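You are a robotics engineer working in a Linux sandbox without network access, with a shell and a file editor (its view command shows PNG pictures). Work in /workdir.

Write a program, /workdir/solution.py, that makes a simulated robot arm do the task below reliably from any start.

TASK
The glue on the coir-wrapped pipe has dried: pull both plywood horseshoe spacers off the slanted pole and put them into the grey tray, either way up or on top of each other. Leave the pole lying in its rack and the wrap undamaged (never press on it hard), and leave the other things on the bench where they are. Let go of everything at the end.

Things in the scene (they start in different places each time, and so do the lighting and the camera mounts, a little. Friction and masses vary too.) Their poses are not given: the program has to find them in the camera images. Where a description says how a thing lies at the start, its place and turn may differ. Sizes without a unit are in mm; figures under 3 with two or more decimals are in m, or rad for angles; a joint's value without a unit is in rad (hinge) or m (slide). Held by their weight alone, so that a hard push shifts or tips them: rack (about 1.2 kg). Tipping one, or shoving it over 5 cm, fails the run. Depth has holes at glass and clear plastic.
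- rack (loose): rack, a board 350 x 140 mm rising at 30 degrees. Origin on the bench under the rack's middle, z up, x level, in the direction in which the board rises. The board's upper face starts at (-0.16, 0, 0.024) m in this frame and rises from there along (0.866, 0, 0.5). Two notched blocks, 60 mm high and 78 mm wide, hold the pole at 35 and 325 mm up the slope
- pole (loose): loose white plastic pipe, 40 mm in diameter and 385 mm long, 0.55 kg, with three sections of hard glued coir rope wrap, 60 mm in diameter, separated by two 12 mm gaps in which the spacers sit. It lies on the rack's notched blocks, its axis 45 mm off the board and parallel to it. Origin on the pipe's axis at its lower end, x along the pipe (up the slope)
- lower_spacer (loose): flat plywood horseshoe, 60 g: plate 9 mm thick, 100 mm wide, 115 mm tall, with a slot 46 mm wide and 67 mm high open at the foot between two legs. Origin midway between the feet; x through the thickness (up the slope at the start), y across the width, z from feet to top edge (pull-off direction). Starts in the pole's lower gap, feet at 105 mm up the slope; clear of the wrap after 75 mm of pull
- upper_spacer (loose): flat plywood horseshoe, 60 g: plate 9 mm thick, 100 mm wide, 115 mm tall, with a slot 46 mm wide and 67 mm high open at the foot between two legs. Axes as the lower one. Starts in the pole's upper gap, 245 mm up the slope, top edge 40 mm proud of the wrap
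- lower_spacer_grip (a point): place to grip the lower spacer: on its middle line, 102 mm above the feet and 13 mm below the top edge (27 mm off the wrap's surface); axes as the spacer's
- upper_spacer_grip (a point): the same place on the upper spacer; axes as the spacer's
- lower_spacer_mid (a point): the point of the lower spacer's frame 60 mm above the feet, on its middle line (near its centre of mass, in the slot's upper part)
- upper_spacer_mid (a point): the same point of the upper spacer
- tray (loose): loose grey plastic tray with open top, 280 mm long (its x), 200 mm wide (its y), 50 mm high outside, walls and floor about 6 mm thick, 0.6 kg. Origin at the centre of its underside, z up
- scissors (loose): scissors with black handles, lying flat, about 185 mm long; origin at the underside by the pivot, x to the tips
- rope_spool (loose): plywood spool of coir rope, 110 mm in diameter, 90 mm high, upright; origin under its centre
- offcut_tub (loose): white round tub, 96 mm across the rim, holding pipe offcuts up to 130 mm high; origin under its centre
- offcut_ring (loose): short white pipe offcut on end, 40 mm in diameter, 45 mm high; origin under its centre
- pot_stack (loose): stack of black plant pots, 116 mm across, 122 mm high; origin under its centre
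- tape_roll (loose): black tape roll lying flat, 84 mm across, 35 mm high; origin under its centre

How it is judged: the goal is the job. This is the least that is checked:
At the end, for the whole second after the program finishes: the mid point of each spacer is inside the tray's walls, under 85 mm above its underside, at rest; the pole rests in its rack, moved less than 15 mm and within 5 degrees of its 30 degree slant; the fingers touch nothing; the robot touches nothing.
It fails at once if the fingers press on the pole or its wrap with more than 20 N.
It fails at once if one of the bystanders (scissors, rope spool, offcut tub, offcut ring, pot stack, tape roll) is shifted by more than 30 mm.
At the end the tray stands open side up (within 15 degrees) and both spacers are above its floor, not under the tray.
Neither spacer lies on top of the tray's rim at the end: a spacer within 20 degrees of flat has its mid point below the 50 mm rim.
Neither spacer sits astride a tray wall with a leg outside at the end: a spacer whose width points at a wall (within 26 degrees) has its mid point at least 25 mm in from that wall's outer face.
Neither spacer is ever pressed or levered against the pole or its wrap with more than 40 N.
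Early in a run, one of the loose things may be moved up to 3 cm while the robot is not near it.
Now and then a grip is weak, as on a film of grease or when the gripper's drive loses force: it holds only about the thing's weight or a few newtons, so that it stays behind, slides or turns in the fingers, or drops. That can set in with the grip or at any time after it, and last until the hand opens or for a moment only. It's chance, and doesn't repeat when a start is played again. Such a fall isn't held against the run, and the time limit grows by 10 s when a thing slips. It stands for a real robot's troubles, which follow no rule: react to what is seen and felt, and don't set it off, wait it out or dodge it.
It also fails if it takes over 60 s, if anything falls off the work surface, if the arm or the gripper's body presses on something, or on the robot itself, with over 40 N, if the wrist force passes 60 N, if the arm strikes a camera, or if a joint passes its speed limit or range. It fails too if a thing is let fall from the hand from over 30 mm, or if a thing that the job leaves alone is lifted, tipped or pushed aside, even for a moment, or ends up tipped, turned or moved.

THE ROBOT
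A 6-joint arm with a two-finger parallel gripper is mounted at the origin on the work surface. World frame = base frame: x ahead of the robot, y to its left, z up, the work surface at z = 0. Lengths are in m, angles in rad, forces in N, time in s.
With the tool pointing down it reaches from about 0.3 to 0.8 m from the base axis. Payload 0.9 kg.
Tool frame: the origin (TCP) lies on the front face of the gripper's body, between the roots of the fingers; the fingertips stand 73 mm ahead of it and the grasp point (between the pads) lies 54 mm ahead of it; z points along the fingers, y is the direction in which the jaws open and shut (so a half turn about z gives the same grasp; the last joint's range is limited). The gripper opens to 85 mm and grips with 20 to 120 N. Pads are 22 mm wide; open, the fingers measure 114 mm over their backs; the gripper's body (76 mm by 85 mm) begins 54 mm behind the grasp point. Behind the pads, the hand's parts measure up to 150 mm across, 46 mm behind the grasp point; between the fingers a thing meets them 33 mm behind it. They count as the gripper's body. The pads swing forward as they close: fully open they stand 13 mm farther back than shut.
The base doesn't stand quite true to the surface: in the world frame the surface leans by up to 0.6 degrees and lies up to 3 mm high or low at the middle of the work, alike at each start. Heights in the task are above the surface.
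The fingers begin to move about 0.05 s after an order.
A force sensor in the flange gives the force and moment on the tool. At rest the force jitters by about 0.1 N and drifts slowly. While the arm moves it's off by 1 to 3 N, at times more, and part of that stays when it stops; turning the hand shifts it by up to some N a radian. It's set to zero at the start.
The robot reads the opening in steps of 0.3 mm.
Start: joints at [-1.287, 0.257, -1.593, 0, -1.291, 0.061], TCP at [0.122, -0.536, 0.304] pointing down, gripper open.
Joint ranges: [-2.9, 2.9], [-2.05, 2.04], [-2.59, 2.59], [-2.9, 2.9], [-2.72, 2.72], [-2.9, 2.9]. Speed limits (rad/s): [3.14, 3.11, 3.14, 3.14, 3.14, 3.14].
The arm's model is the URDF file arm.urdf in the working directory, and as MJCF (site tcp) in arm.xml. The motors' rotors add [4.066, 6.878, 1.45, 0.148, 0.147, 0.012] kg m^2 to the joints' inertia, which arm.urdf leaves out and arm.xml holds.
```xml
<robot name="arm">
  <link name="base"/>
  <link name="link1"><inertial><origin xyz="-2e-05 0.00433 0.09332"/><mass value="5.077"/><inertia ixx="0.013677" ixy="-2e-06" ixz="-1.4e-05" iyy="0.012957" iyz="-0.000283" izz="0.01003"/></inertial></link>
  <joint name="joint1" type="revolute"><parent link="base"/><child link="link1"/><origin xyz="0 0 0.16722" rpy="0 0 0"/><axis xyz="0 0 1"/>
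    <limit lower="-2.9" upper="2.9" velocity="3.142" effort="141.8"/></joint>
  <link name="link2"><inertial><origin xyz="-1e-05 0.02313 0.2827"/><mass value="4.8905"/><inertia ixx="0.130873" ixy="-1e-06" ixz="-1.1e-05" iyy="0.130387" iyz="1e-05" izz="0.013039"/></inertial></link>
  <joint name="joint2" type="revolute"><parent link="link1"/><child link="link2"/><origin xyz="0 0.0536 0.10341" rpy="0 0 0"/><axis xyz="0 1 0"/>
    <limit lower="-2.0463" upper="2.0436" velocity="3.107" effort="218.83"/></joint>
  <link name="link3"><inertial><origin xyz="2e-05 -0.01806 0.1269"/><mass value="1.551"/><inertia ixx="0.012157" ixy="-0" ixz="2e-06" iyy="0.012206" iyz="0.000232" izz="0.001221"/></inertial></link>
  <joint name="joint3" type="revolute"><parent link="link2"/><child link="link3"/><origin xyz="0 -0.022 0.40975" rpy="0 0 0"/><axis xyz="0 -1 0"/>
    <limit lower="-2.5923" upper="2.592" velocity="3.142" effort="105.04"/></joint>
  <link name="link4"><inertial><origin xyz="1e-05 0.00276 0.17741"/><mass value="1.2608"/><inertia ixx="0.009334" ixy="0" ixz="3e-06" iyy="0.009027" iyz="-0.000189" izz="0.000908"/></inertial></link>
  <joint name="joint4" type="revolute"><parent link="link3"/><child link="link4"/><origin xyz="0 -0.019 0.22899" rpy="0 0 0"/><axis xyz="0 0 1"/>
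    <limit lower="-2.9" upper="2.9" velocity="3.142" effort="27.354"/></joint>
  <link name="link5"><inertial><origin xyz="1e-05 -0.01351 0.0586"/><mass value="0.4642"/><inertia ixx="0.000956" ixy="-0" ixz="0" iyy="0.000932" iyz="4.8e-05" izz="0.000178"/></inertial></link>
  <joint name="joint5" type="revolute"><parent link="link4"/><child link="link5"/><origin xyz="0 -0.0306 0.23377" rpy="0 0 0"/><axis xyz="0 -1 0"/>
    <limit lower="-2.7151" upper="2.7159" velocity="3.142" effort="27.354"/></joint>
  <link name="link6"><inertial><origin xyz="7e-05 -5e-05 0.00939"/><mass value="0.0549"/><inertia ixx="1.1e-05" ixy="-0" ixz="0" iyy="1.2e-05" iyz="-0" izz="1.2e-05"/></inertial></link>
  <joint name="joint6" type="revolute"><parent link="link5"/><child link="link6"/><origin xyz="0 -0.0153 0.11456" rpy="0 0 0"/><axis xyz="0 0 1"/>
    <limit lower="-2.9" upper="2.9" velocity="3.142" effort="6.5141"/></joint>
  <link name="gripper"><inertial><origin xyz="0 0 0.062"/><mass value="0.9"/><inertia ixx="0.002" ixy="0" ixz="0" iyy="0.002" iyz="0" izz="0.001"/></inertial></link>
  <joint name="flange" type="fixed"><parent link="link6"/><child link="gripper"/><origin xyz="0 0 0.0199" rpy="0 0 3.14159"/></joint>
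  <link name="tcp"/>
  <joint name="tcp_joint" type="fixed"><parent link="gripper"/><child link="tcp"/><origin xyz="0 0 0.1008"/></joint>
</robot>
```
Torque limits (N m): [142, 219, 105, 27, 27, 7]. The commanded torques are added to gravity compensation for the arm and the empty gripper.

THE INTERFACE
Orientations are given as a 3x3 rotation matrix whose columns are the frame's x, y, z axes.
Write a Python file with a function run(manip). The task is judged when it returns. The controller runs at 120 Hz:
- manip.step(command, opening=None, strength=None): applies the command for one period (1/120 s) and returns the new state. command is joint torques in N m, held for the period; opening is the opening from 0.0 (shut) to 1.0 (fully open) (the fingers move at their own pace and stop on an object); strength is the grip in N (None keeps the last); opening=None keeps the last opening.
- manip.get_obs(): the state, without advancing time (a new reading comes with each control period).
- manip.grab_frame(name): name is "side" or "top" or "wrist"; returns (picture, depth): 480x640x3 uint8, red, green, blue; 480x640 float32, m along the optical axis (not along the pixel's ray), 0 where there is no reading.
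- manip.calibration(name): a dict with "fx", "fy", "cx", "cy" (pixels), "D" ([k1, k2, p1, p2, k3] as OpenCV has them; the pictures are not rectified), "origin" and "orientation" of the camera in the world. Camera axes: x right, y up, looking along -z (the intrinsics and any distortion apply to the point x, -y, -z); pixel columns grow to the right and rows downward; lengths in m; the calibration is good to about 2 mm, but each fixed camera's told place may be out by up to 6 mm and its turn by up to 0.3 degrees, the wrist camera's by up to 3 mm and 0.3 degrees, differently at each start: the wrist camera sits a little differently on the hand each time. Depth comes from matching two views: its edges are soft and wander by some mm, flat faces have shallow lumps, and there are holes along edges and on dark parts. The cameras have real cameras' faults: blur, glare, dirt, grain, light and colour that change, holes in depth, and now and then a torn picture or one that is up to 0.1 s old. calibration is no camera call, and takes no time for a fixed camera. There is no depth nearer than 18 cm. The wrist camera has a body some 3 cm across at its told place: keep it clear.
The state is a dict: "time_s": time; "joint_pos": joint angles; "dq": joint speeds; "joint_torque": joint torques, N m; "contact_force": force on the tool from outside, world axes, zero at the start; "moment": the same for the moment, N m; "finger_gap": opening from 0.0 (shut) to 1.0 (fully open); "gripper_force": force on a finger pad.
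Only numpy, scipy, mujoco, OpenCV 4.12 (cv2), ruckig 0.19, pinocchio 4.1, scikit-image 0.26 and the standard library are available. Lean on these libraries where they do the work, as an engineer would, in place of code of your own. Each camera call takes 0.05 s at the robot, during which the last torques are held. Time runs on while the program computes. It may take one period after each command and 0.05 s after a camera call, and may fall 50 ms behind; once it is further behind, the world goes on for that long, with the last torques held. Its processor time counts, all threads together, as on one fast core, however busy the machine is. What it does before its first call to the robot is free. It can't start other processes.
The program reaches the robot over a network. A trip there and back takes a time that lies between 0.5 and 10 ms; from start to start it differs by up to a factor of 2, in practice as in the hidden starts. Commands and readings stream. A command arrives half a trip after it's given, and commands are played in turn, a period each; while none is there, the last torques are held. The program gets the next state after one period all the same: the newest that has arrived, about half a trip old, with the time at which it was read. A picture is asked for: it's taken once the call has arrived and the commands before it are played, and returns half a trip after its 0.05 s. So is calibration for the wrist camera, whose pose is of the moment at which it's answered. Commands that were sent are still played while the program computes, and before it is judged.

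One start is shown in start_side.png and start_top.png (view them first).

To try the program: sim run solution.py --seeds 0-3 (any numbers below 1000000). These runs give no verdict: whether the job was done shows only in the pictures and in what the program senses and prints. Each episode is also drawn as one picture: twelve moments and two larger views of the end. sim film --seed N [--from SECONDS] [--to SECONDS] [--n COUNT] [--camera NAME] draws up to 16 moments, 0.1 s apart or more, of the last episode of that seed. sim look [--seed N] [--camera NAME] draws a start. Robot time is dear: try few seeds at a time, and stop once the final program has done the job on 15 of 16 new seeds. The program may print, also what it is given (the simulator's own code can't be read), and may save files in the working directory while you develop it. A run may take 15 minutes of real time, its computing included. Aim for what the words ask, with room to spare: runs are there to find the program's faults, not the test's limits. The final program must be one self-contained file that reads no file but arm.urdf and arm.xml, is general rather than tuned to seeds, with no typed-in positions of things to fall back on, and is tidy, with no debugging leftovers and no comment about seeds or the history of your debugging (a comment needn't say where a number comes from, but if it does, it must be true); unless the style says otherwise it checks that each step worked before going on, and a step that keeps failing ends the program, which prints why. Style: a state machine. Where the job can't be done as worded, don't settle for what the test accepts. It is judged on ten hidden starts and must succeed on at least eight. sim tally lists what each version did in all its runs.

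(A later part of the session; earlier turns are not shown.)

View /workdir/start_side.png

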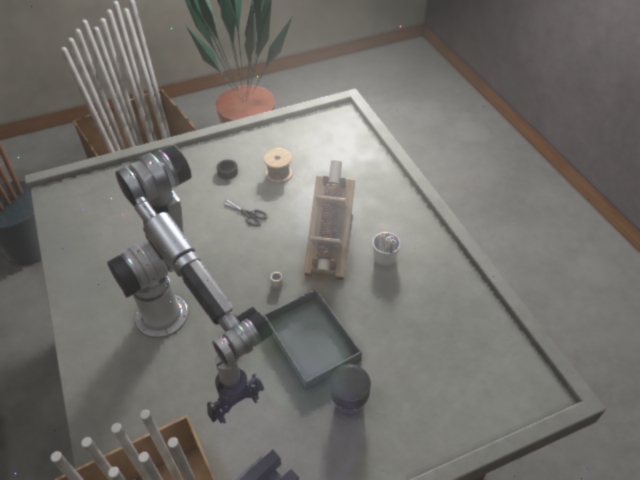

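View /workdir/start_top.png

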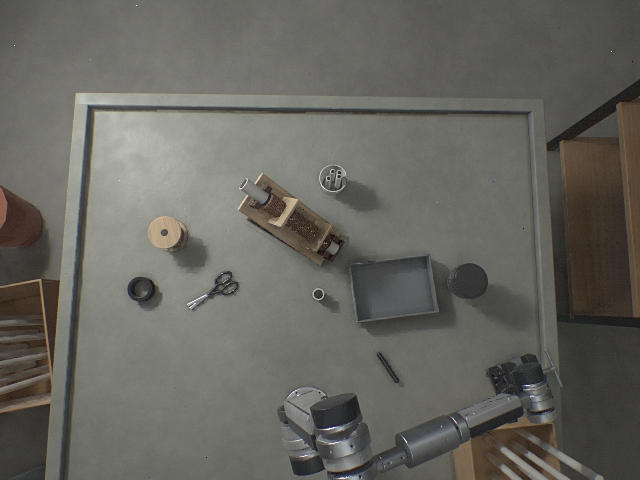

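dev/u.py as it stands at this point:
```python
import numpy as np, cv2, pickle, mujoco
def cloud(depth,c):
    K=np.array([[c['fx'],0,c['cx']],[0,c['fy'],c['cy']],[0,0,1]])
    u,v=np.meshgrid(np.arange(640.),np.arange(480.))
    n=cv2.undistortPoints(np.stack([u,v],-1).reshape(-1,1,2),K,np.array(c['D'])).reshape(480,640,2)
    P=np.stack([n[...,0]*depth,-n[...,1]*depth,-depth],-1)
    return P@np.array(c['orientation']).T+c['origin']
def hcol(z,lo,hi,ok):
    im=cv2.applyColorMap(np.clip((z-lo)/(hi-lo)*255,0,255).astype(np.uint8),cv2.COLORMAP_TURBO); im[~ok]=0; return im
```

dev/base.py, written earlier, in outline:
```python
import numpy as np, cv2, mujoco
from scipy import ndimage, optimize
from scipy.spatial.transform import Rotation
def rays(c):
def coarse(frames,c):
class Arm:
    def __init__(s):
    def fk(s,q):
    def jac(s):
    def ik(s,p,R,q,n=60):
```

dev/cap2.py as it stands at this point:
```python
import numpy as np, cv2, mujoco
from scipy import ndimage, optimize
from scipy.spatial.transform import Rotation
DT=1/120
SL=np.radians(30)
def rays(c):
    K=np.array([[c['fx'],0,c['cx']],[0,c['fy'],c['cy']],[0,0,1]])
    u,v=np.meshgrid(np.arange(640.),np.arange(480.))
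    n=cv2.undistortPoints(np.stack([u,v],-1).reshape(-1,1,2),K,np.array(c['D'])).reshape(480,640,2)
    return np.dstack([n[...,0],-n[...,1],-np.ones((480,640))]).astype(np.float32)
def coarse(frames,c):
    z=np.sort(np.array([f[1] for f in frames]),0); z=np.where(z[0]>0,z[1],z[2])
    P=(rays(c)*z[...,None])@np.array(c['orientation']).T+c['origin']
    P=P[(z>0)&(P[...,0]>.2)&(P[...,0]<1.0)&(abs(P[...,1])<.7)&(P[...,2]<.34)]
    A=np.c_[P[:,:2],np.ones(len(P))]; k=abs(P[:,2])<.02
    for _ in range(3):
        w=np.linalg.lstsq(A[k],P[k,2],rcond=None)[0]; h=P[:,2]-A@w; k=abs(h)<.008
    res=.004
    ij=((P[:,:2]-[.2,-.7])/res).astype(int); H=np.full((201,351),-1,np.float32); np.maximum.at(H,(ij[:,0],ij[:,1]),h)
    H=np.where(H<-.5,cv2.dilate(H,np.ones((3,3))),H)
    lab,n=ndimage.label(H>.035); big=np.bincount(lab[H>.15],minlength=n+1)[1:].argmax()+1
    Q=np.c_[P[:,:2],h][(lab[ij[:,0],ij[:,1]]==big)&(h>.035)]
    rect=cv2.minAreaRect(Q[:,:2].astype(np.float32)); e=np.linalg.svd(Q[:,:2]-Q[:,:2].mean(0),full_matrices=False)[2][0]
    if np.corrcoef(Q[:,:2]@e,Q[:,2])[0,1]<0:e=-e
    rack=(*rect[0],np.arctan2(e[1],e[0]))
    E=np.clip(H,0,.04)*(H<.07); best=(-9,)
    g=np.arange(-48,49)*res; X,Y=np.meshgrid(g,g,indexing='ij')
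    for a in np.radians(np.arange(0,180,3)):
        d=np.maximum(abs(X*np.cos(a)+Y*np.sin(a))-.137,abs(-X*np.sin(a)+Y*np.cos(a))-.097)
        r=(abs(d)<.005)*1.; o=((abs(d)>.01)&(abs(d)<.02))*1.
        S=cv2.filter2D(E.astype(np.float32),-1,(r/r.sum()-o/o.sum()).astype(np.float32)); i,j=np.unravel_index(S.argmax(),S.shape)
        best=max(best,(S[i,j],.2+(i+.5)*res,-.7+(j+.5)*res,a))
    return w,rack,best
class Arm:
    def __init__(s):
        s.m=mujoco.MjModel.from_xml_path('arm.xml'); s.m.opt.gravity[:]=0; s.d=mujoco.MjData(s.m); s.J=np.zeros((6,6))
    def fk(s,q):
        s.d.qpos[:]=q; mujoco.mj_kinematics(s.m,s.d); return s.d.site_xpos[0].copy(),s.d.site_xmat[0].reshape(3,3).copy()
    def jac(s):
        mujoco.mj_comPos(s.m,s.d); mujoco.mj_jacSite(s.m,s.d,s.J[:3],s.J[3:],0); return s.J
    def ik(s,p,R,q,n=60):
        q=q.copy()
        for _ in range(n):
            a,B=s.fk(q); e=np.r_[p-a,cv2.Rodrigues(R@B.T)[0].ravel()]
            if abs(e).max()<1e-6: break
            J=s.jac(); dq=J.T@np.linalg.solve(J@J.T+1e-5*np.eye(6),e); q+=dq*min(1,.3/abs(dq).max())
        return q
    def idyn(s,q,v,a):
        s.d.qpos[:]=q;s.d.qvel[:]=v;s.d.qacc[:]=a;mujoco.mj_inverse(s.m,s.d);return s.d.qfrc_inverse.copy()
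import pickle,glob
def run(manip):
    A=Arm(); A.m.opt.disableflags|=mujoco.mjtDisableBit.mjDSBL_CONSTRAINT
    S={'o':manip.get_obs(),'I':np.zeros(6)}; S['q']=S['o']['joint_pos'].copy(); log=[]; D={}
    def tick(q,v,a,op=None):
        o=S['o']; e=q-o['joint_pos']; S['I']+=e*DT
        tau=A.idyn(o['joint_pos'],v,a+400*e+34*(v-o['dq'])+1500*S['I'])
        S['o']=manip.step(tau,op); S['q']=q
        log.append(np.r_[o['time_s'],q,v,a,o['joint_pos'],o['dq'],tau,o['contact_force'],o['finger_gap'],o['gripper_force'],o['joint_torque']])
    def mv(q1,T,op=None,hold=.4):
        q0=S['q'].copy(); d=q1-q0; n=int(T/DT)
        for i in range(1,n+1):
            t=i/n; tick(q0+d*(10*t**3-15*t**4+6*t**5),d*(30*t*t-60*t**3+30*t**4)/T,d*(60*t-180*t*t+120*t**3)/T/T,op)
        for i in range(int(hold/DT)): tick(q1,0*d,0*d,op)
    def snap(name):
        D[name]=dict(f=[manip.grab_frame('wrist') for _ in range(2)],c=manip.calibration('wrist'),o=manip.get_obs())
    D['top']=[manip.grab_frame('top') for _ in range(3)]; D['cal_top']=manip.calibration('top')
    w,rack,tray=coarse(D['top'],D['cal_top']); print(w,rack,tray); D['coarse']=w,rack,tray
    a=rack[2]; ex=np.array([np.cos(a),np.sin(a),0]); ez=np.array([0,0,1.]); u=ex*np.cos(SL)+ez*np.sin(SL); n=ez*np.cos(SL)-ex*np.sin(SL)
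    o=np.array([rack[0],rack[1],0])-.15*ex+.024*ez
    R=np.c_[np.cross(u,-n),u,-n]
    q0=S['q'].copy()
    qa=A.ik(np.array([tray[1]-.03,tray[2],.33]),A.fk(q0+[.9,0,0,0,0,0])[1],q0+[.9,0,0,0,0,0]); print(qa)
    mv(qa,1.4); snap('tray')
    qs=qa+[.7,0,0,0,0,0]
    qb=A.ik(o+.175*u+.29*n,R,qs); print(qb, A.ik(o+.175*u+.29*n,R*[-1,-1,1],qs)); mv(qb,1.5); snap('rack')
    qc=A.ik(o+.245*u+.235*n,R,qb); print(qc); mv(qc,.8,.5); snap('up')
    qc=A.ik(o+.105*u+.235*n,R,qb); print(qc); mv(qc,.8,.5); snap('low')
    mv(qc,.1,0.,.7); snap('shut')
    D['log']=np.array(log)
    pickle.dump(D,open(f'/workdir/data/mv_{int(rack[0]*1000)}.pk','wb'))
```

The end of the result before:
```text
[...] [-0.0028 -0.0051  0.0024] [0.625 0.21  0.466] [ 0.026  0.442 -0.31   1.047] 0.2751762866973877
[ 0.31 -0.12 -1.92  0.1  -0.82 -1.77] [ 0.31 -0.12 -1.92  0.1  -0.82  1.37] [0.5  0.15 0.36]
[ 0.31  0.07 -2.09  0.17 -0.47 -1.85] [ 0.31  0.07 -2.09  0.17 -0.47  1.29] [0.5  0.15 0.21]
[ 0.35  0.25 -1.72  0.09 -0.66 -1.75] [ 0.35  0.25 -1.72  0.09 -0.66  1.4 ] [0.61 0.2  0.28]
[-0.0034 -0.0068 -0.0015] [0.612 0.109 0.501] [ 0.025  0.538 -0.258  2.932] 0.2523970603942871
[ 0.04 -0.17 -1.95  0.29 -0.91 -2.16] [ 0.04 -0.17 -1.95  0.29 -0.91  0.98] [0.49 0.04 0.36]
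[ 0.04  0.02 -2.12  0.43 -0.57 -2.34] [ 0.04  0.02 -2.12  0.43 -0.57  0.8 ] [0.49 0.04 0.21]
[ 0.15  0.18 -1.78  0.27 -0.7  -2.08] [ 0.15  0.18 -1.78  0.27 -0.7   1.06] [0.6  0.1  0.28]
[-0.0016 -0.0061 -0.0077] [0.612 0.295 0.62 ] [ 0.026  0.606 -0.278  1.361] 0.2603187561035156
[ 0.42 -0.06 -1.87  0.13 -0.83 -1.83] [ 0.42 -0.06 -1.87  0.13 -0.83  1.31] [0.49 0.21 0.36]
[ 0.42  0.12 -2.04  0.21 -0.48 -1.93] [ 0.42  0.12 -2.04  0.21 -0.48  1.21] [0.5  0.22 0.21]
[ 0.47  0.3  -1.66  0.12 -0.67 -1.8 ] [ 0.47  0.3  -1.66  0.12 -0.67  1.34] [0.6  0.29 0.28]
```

```bash
cd /workdir; sed -i 's/R=np.c_\[np.cross(u,-n),u,-n\]/R=np.c_[np.cross(-u,-n),-u,-n]/' dev/cap2.py; sim run dev/cap2.py --seeds 1-3; ls data
```

```text
seed 1: ran (9.15 s, 0.28 s of it while the program computed)
  peaks (forces smoothed over 0.04 s; joint_speed as a share of its limit): {'wrist_N': 1.57, 'joint_speed': 0.36}
  printed:
    [-0.00374325 -0.00153979 -0.00093406] (0.5617428421974182, 0.33435872197151184, np.float64(1.1389576177694325)) (np.float32(0.02456288), np.float64(0.37), np.float64(-0.20199999999999996), np.float64(2.1467549799530254))
    [-4.51776531e-01 -1.34147715e-01 -1.94814877e+00 -8.75707647e-06
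     -1.32871581e+00 -3.75217720e-03]
    [ 0.27370002  0.03152246 -1.74408966  0.45299318 -1.05459091  0.54133652] [ 0.27370004  0.03152258 -1.74408954  0.45299317 -1.05459105 -2.60025601]
    [ 0.40412747  0.17758019 -1.61582725  0.41408839 -0.98481548  0.66833812]
    [ 0.21307254  0.05627612 -1.90149354  0.52581469 -0.92082231  0.37745236]
seed 2: ran (9.13 s, 0.26 s of it while the program computed)
  peaks (forces smoothed over 0.04 s; joint_speed as a share of its limit): {'wrist_N': 1.47, 'joint_speed': 0.46}
  printed:
    [ 0.00143732 -0.00635502  0.00051016] (0.6913505792617798, 0.096297487616539, np.float64(0.49427958900762686)) (np.float32(0.026132504), np.float64(0.494), np.float64(-0.35799999999999993), np.float64(0.7853981633974483))
    [-6.00231997e-01  3.28247083e-01 -1.44544913e+00 -1.74954806e-04
     -1.36900280e+00 -1.52177094e-01]
    [ 0.00793813  0.03059015 -1.7590399   0.30228427 -0.90270441  0.9505918 ] [ 0.00793813  0.03059015 -1.75903989  0.30228427 -0.90270442 -2.19100085]
    [ 0.08528684  0.22232141 -1.57721091  0.26269334 -0.87215192  1.04044656]
    [-0.03056654  0.03445772 -1.93756028  0.37945672 -0.74282931  0.82030739]
seed 3: ran (9.15 s, 0.27 s of it while the program computed)
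  peaks (forces smoothed over 0.04 s; joint_speed as a share of its limit): {'wrist_N': 1.62, 'joint_speed': 0.29}
  printed:
    [-0.00256357 -0.0098604   0.00126097] (0.5891702771186829, 0.08367972075939178, np.float64(0.8086247581540884)) (np.float32(0.026949856), np.float64(0.41800000000000004), np.float64(-0.36199999999999993), np.float64(1.2566370614359172))
    [-6.87831194e-01  1.95764304e-01 -1.60904437e+00 -2.75869522e-04
     -1.33786738e+00 -2.39747785e-01]
    [-0.18537658 -0.06832965 -1.8393701   0.48542292 -1.11577279  0.41648766] [-0.18537638 -0.06832951 -1.83936976  0.48542156 -1.11577238 -2.72510435]
    [-0.02703796  0.06088211 -1.74189658  0.4510386  -1.01753399  0.55775362]
    [-0.25766207 -0.03299237 -1.98953931  0.55154326 -0.9887015   0.24144832]
seed 1 drawn, picture: /workdir/pics/film_9_1.png
seed 2 drawn, picture: /workdir/pics/film_9_2.png
seed 3 drawn, picture: /workdir/pics/film_9_3.png
3 run
cap_0.pk
cap_1.pk
cap_2.pk
cap_3.pk
cap_4.pk
cap_5.pk
mv_561.pk
mv_589.pk
mv_691.pk
```

```bash
cd /workdir; python -c "import matplotlib" ; cat >> dev/u.py <<'E'
def plot(rows,t,fn,W=1600,h=170):
    ims=[]
    for name,Y in rows:
        Y=np.asarray(Y).reshape(len(t),-1); im=np.full((h,W,3),255,np.uint8); lo,hi=Y.min(),Y.max()+1e-9
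        X=(t-t[0])/(t[-1]-t[0])*(W-1)
        for s in np.arange(np.ceil(t[0]),t[-1]): x=int((s-t[0])/(t[-1]-t[0])*W); cv2.line(im,(x,0),(x,h),(225,225,225)); cv2.putText(im,str(int(s)),(x,h-3),0,.35,(0,0,0))
        y0=int(h-5-(0-lo)/(hi-lo)*(h-10)); cv2.line(im,(0,y0),(W,y0),(200,200,200))
        for k in range(Y.shape[1]): cv2.polylines(im,[np.c_[X,h-5-(Y[:,k]-lo)/(hi-lo)*(h-10)].astype(np.int32)],False,[(0,0,255),(0,160,0),(255,0,0),(0,180,220),(200,0,200),(0,0,0)][k%6])
        cv2.putText(im,f'{name} {lo:.4g}..{hi:.4g}',(5,15),0,.5,(0,0,0)); im[-1]=0; ims.append(im)
    cv2.imwrite(fn,np.vstack(ims))
E
python -c "
import sys;sys.path.insert(0,'dev')
from u import *
rows=[]
for k in [561,691]:
  d=pickle.load(open(f'data/mv_{k}.pk','rb'))
  rows.append(np.hstack([d[n]['f'][0][0][...,::-1] for n in ['tray','rack','low']]))
  rows.append(np.hstack([hcol(d[n]['f'][0][1],.15,.5,d[n]['f'][0][1]>0) for n in ['tray','rack','low']]))
cv2.imwrite('m.png',np.vstack(rows))
L=d['log'];t=L[:,0]
plot([('e123',(L[:,1:7]-L[:,19:25])[:,:3]),('e456',(L[:,1:7]-L[:,19:25])[:,3:]),('v',L[:,25:31]),('tau123',L[:,31:34]),('tau456',L[:,34:37]),('F',L[:,37:40]),('gap',L[:,40]),('gf',L[:,41])],t,'m2.png')
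from base import Arm
A=Arm();ff=np.array([A.idyn(l[19:25],l[7:13],l[13:19]) for l in L]);r=L[:,31:37]-ff
for j in range(6):
  v=L[:,7+j];k=abs(v)>.03;X=np.c_[np.sign(v),v,L[:,13+j],np.ones(len(v))][k];print(j,np.linalg.lstsq(X,r[k,j],rcond=None)[0].round(3))
"
```

View /workdir/m.png

View /workdir/m2.png

```text
0 [ 5.302  4.495  0.06  -0.02 ]
1 [10.51   5.597  0.548 -0.057]
2 [4.084 3.027 0.067 0.109]
3 [ 0.575  1.805 -0.219  0.016]
4 [ 0.816  0.679 -0.064 -0.027]
5 [ 0.135  0.282 -0.027 -0.017]
Traceback (most recent call last):
  File "<string>", line 1, in <module>
    import matplotlib
ModuleNotFoundError: No module named 'matplotlib'
```

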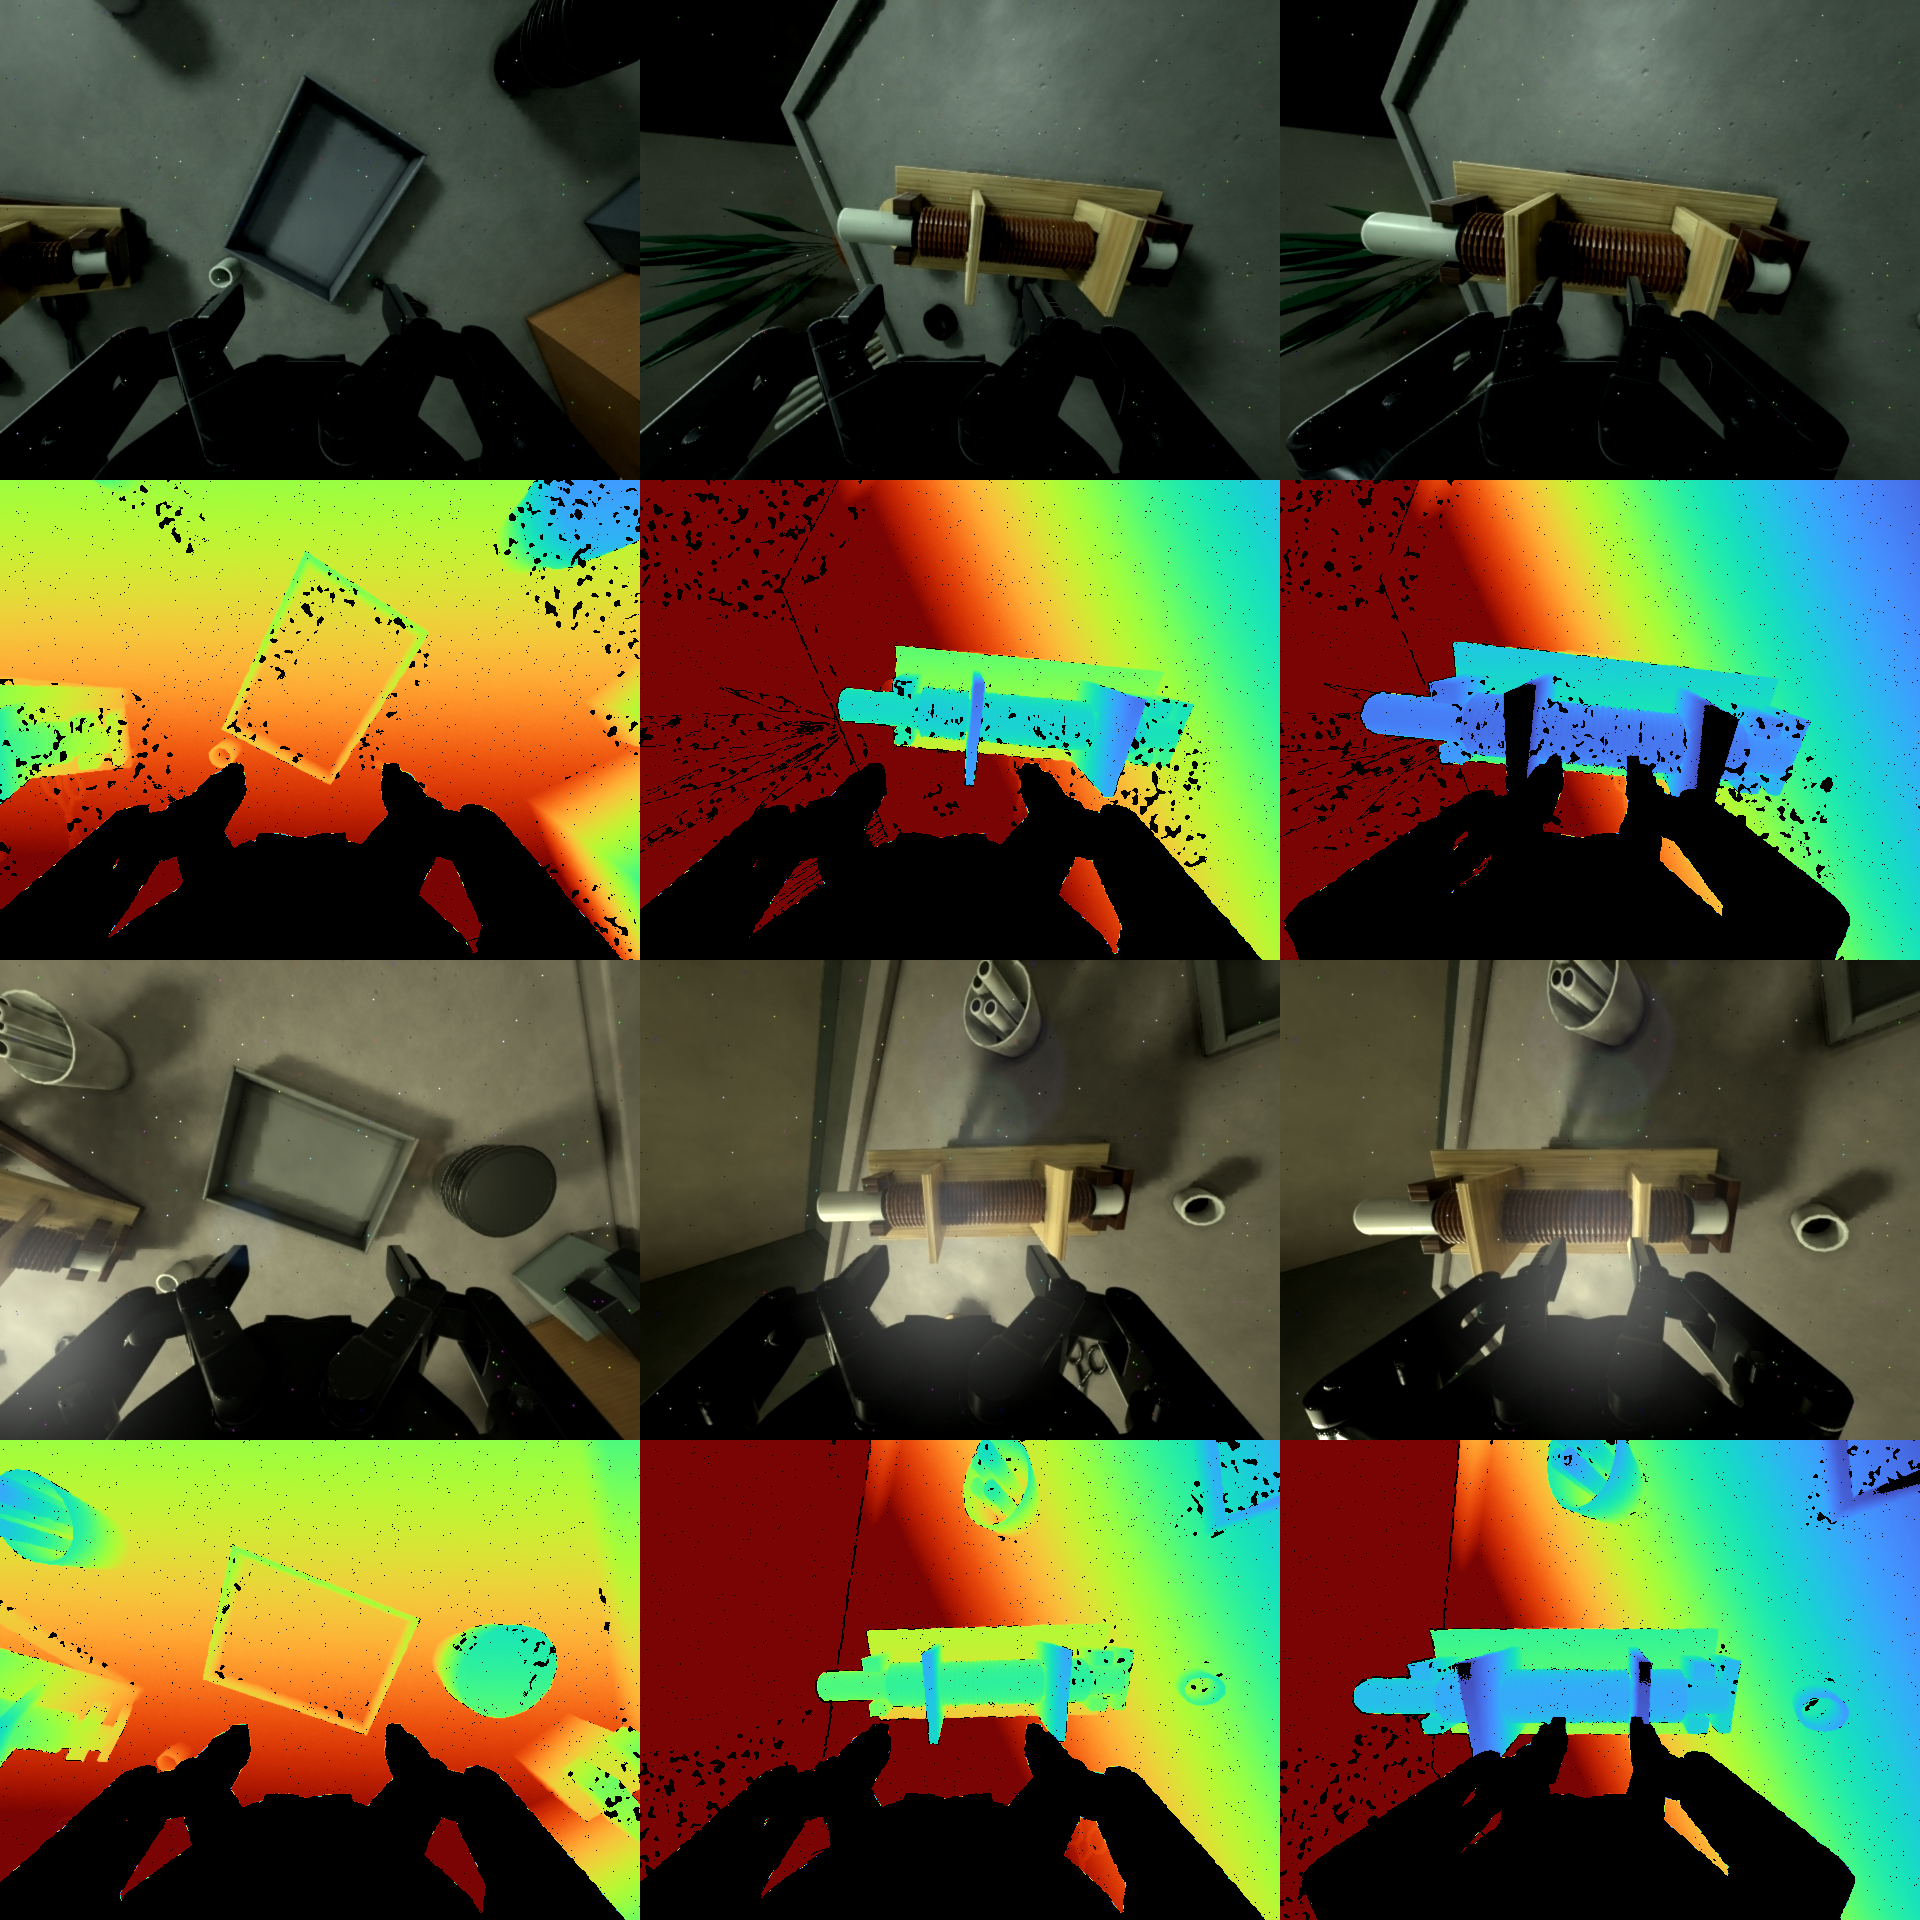

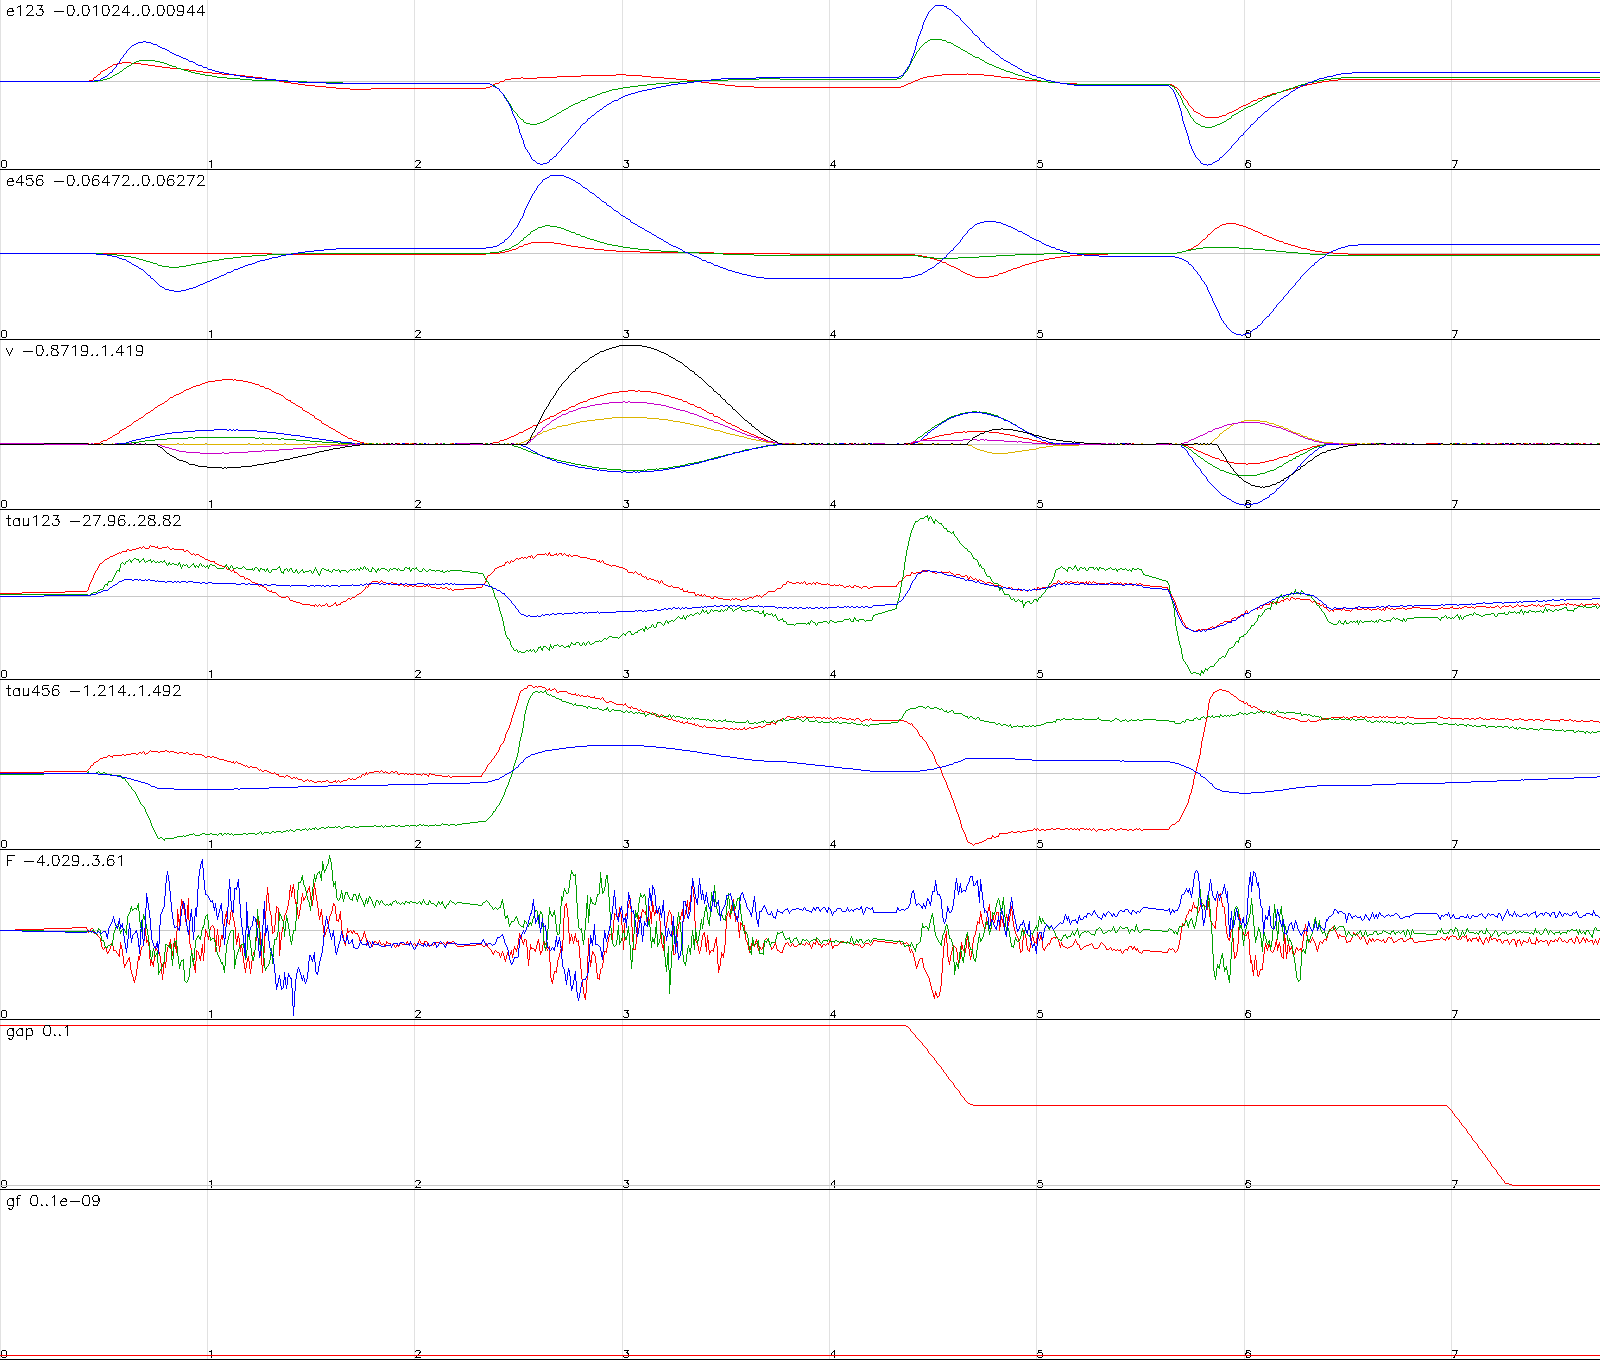

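```bash
cd /workdir; python -c "
import sys;sys.path.insert(0,'dev')
from u import *
from base import *
A=Arm();rows=[]
np.set_printoptions(suppress=True,linewidth=150)
for k in [561,589,691]:
  d=pickle.load(open(f'data/mv_{k}.pk','rb'));L=d['log']
  acc=np.gradient(ndimage.gaussian_filter1d(L[:,25:31],2,axis=0),axis=0)*120
  ff=np.array([A.idyn(l[19:25],l[25:31],a) for l,a in zip(L,acc)]);r=np.roll(L[:,31:37],1,0)-ff
  o=[]
  for j in range(6):
    v=L[:,25+j];m=abs(v)>.04;X=np.c_[np.sign(v),v,acc[:,j]][m];c=np.linalg.lstsq(X,r[m,j],rcond=None)[0];o.append(np.r_[c,np.std(X@c-r[m,j])])
  print(np.array(o).T.round(3))
  w,rack,tray=d['coarse']
  a=rack[2]; ex=np.array([np.cos(a),np.sin(a),0]); ez=np.array([0,0,1.]); u=ex*np.cos(SL)+ez*np.sin(SL); n=ez*np.cos(SL)-ex*np.sin(SL)
  o=np.array([rack[0],rack[1],0])-.15*ex+.024*ez;B=np.c_[u,np.cross(n,u),n]
  s=d['rack'];z=s['f'][0][1];P=(cloud(z,s['c'])[z>0]-o)@B
  P=P[(abs(P[:,1])<.09)&(P[:,0]>-.08)&(P[:,0]<.42)&(P[:,2]>-.03)]
  a=np.zeros((360,1000,3),np.uint8);b=np.zeros((360,1000,3),np.uint8);P=P[np.argsort(P[:,2])]
  col=hcol(P[:,2:3],-.02,.125,np.ones((len(P),1),bool))[:,0]
  for p,c in zip(P,col):
    cv2.circle(a,(int((p[0]+.08)*2000),int((.09-p[1])*2000)),1,c.tolist(),-1); 
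    cv2.circle(b,(int((p[0]+.08)*2000),int((.14-p[2])*2000)),0,(255,255,255))
  rows.append(np.hstack([a,b]))
cv2.imwrite('m.png',np.vstack(rows))
cv2.imwrite('m2.png',np.vstack([np.hstack([cv2.resize(np.uint8(255*(x['shut']['f'][0][0][150:400,200:440,::-1]/255)**.5),None,fx=2.5,fy=2.5) for x in [pickle.load(open(f'data/mv_{k}.pk','rb')) for k in [561,589,691]]])]))
"
```

View /workdir/m.png

View /workdir/m2.png

```text
[[ 4.979  9.686  4.304  0.958  0.911  0.21 ]
 [ 5.186  7.996  2.354  0.436  0.371  0.184]
 [-0.042  0.043 -0.011 -0.004 -0.004  0.   ]
 [ 0.263  0.483  0.125  0.013  0.012  0.001]]
[[ 4.944  9.886  4.31   0.959  0.908  0.21 ]
 [ 5.315  7.32   2.392  0.438  0.376  0.185]
 [-0.037  0.04   0.    -0.003 -0.002  0.   ]
 [ 0.279  0.477  0.123  0.012  0.012  0.001]]
[[ 4.992  9.923  4.301  0.957  0.916  0.21 ]
 [ 5.173  7.799  2.388  0.451  0.356  0.185]
 [-0.044  0.022 -0.001 -0.001 -0.004  0.   ]
 [ 0.263  0.481  0.123  0.013  0.013  0.001]]
```

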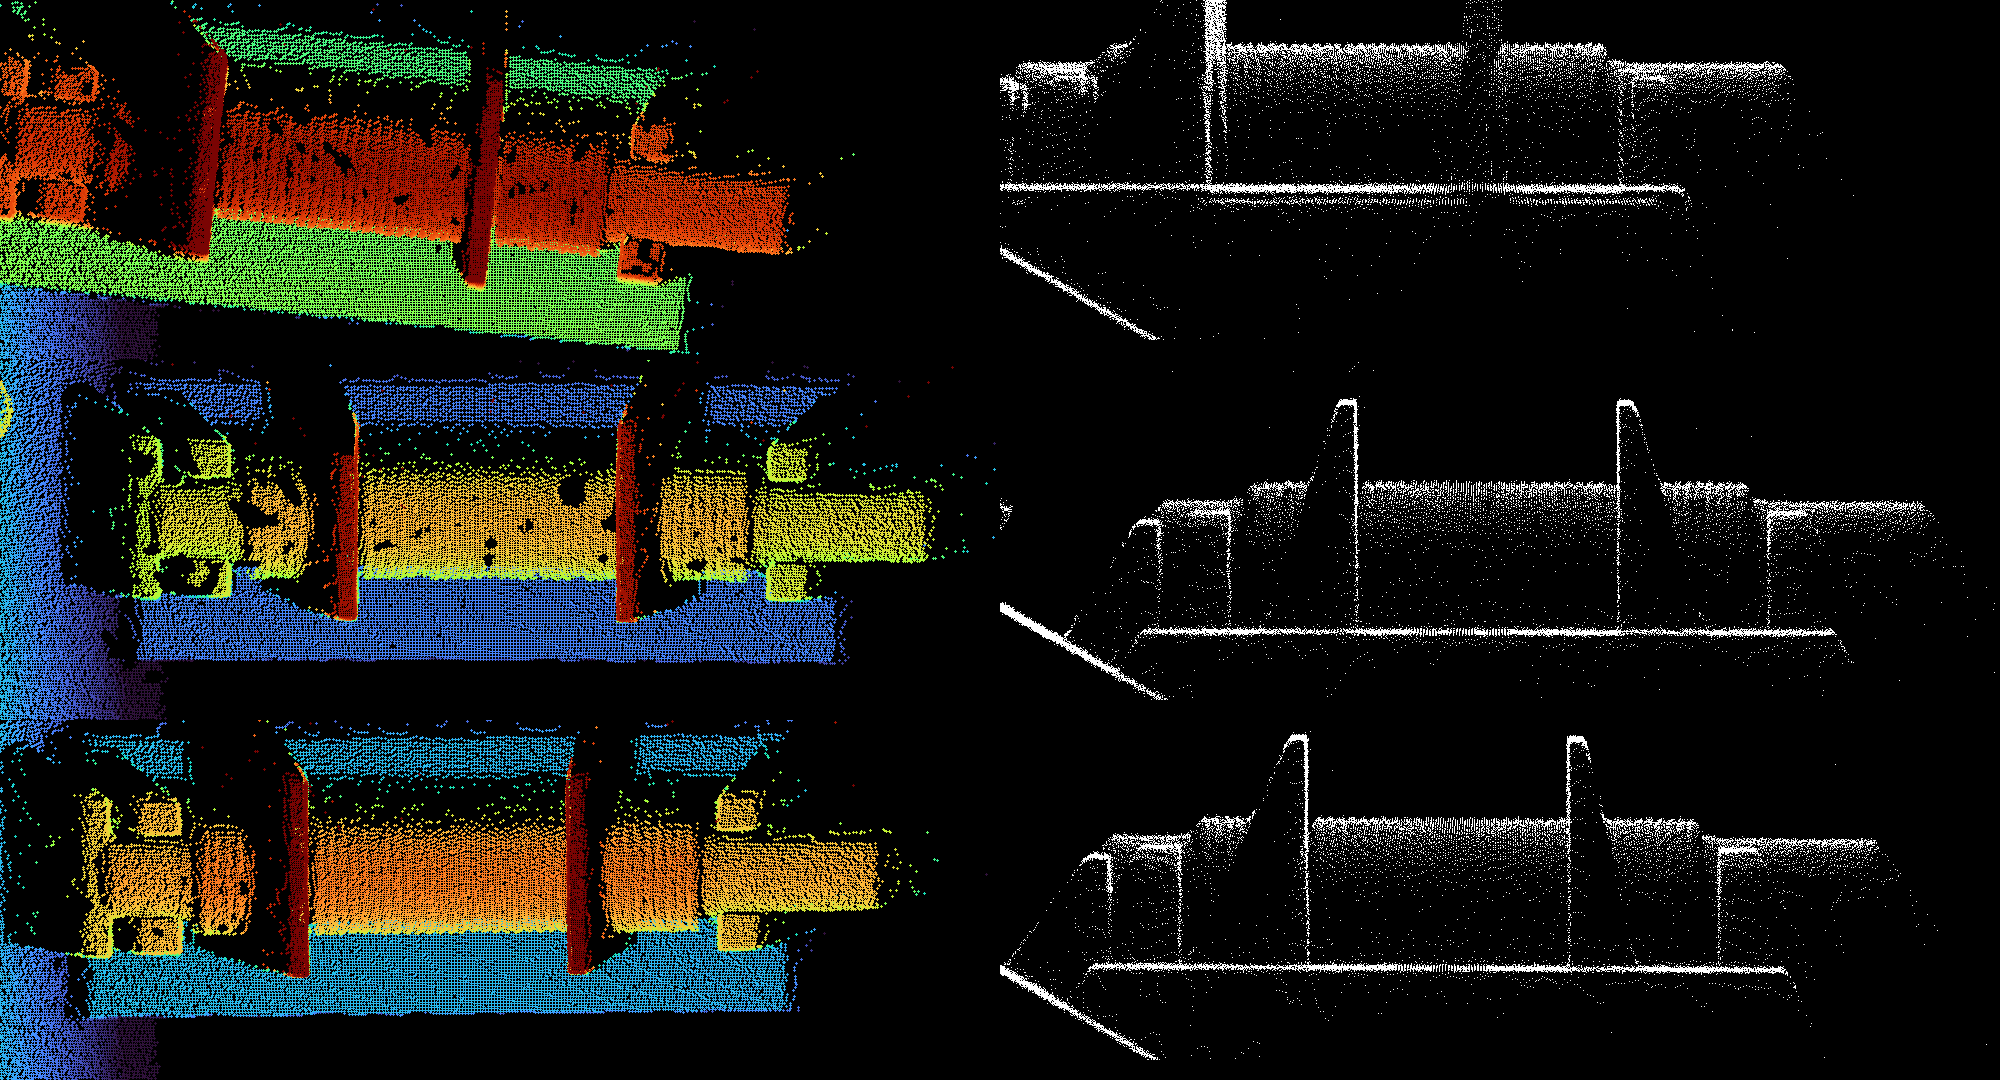

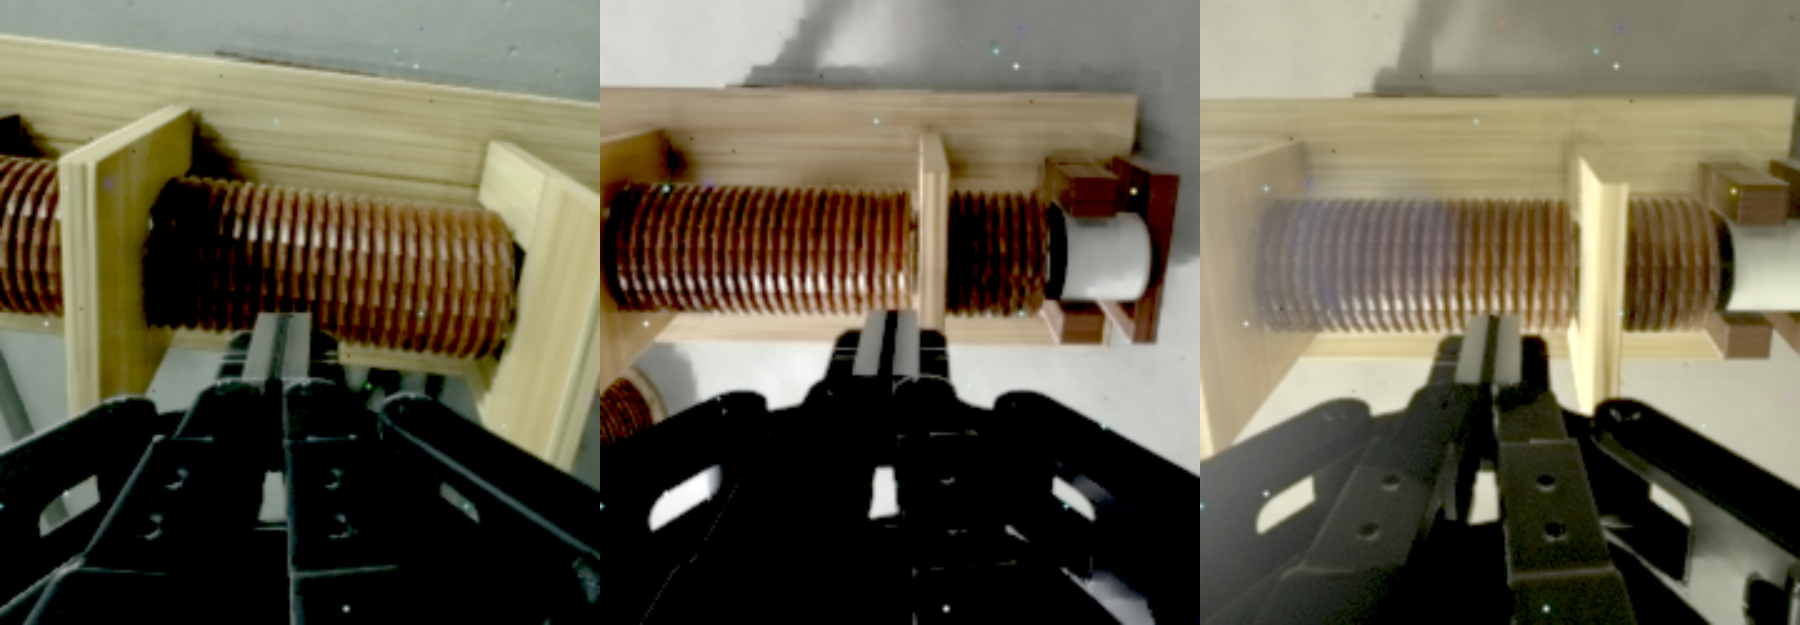

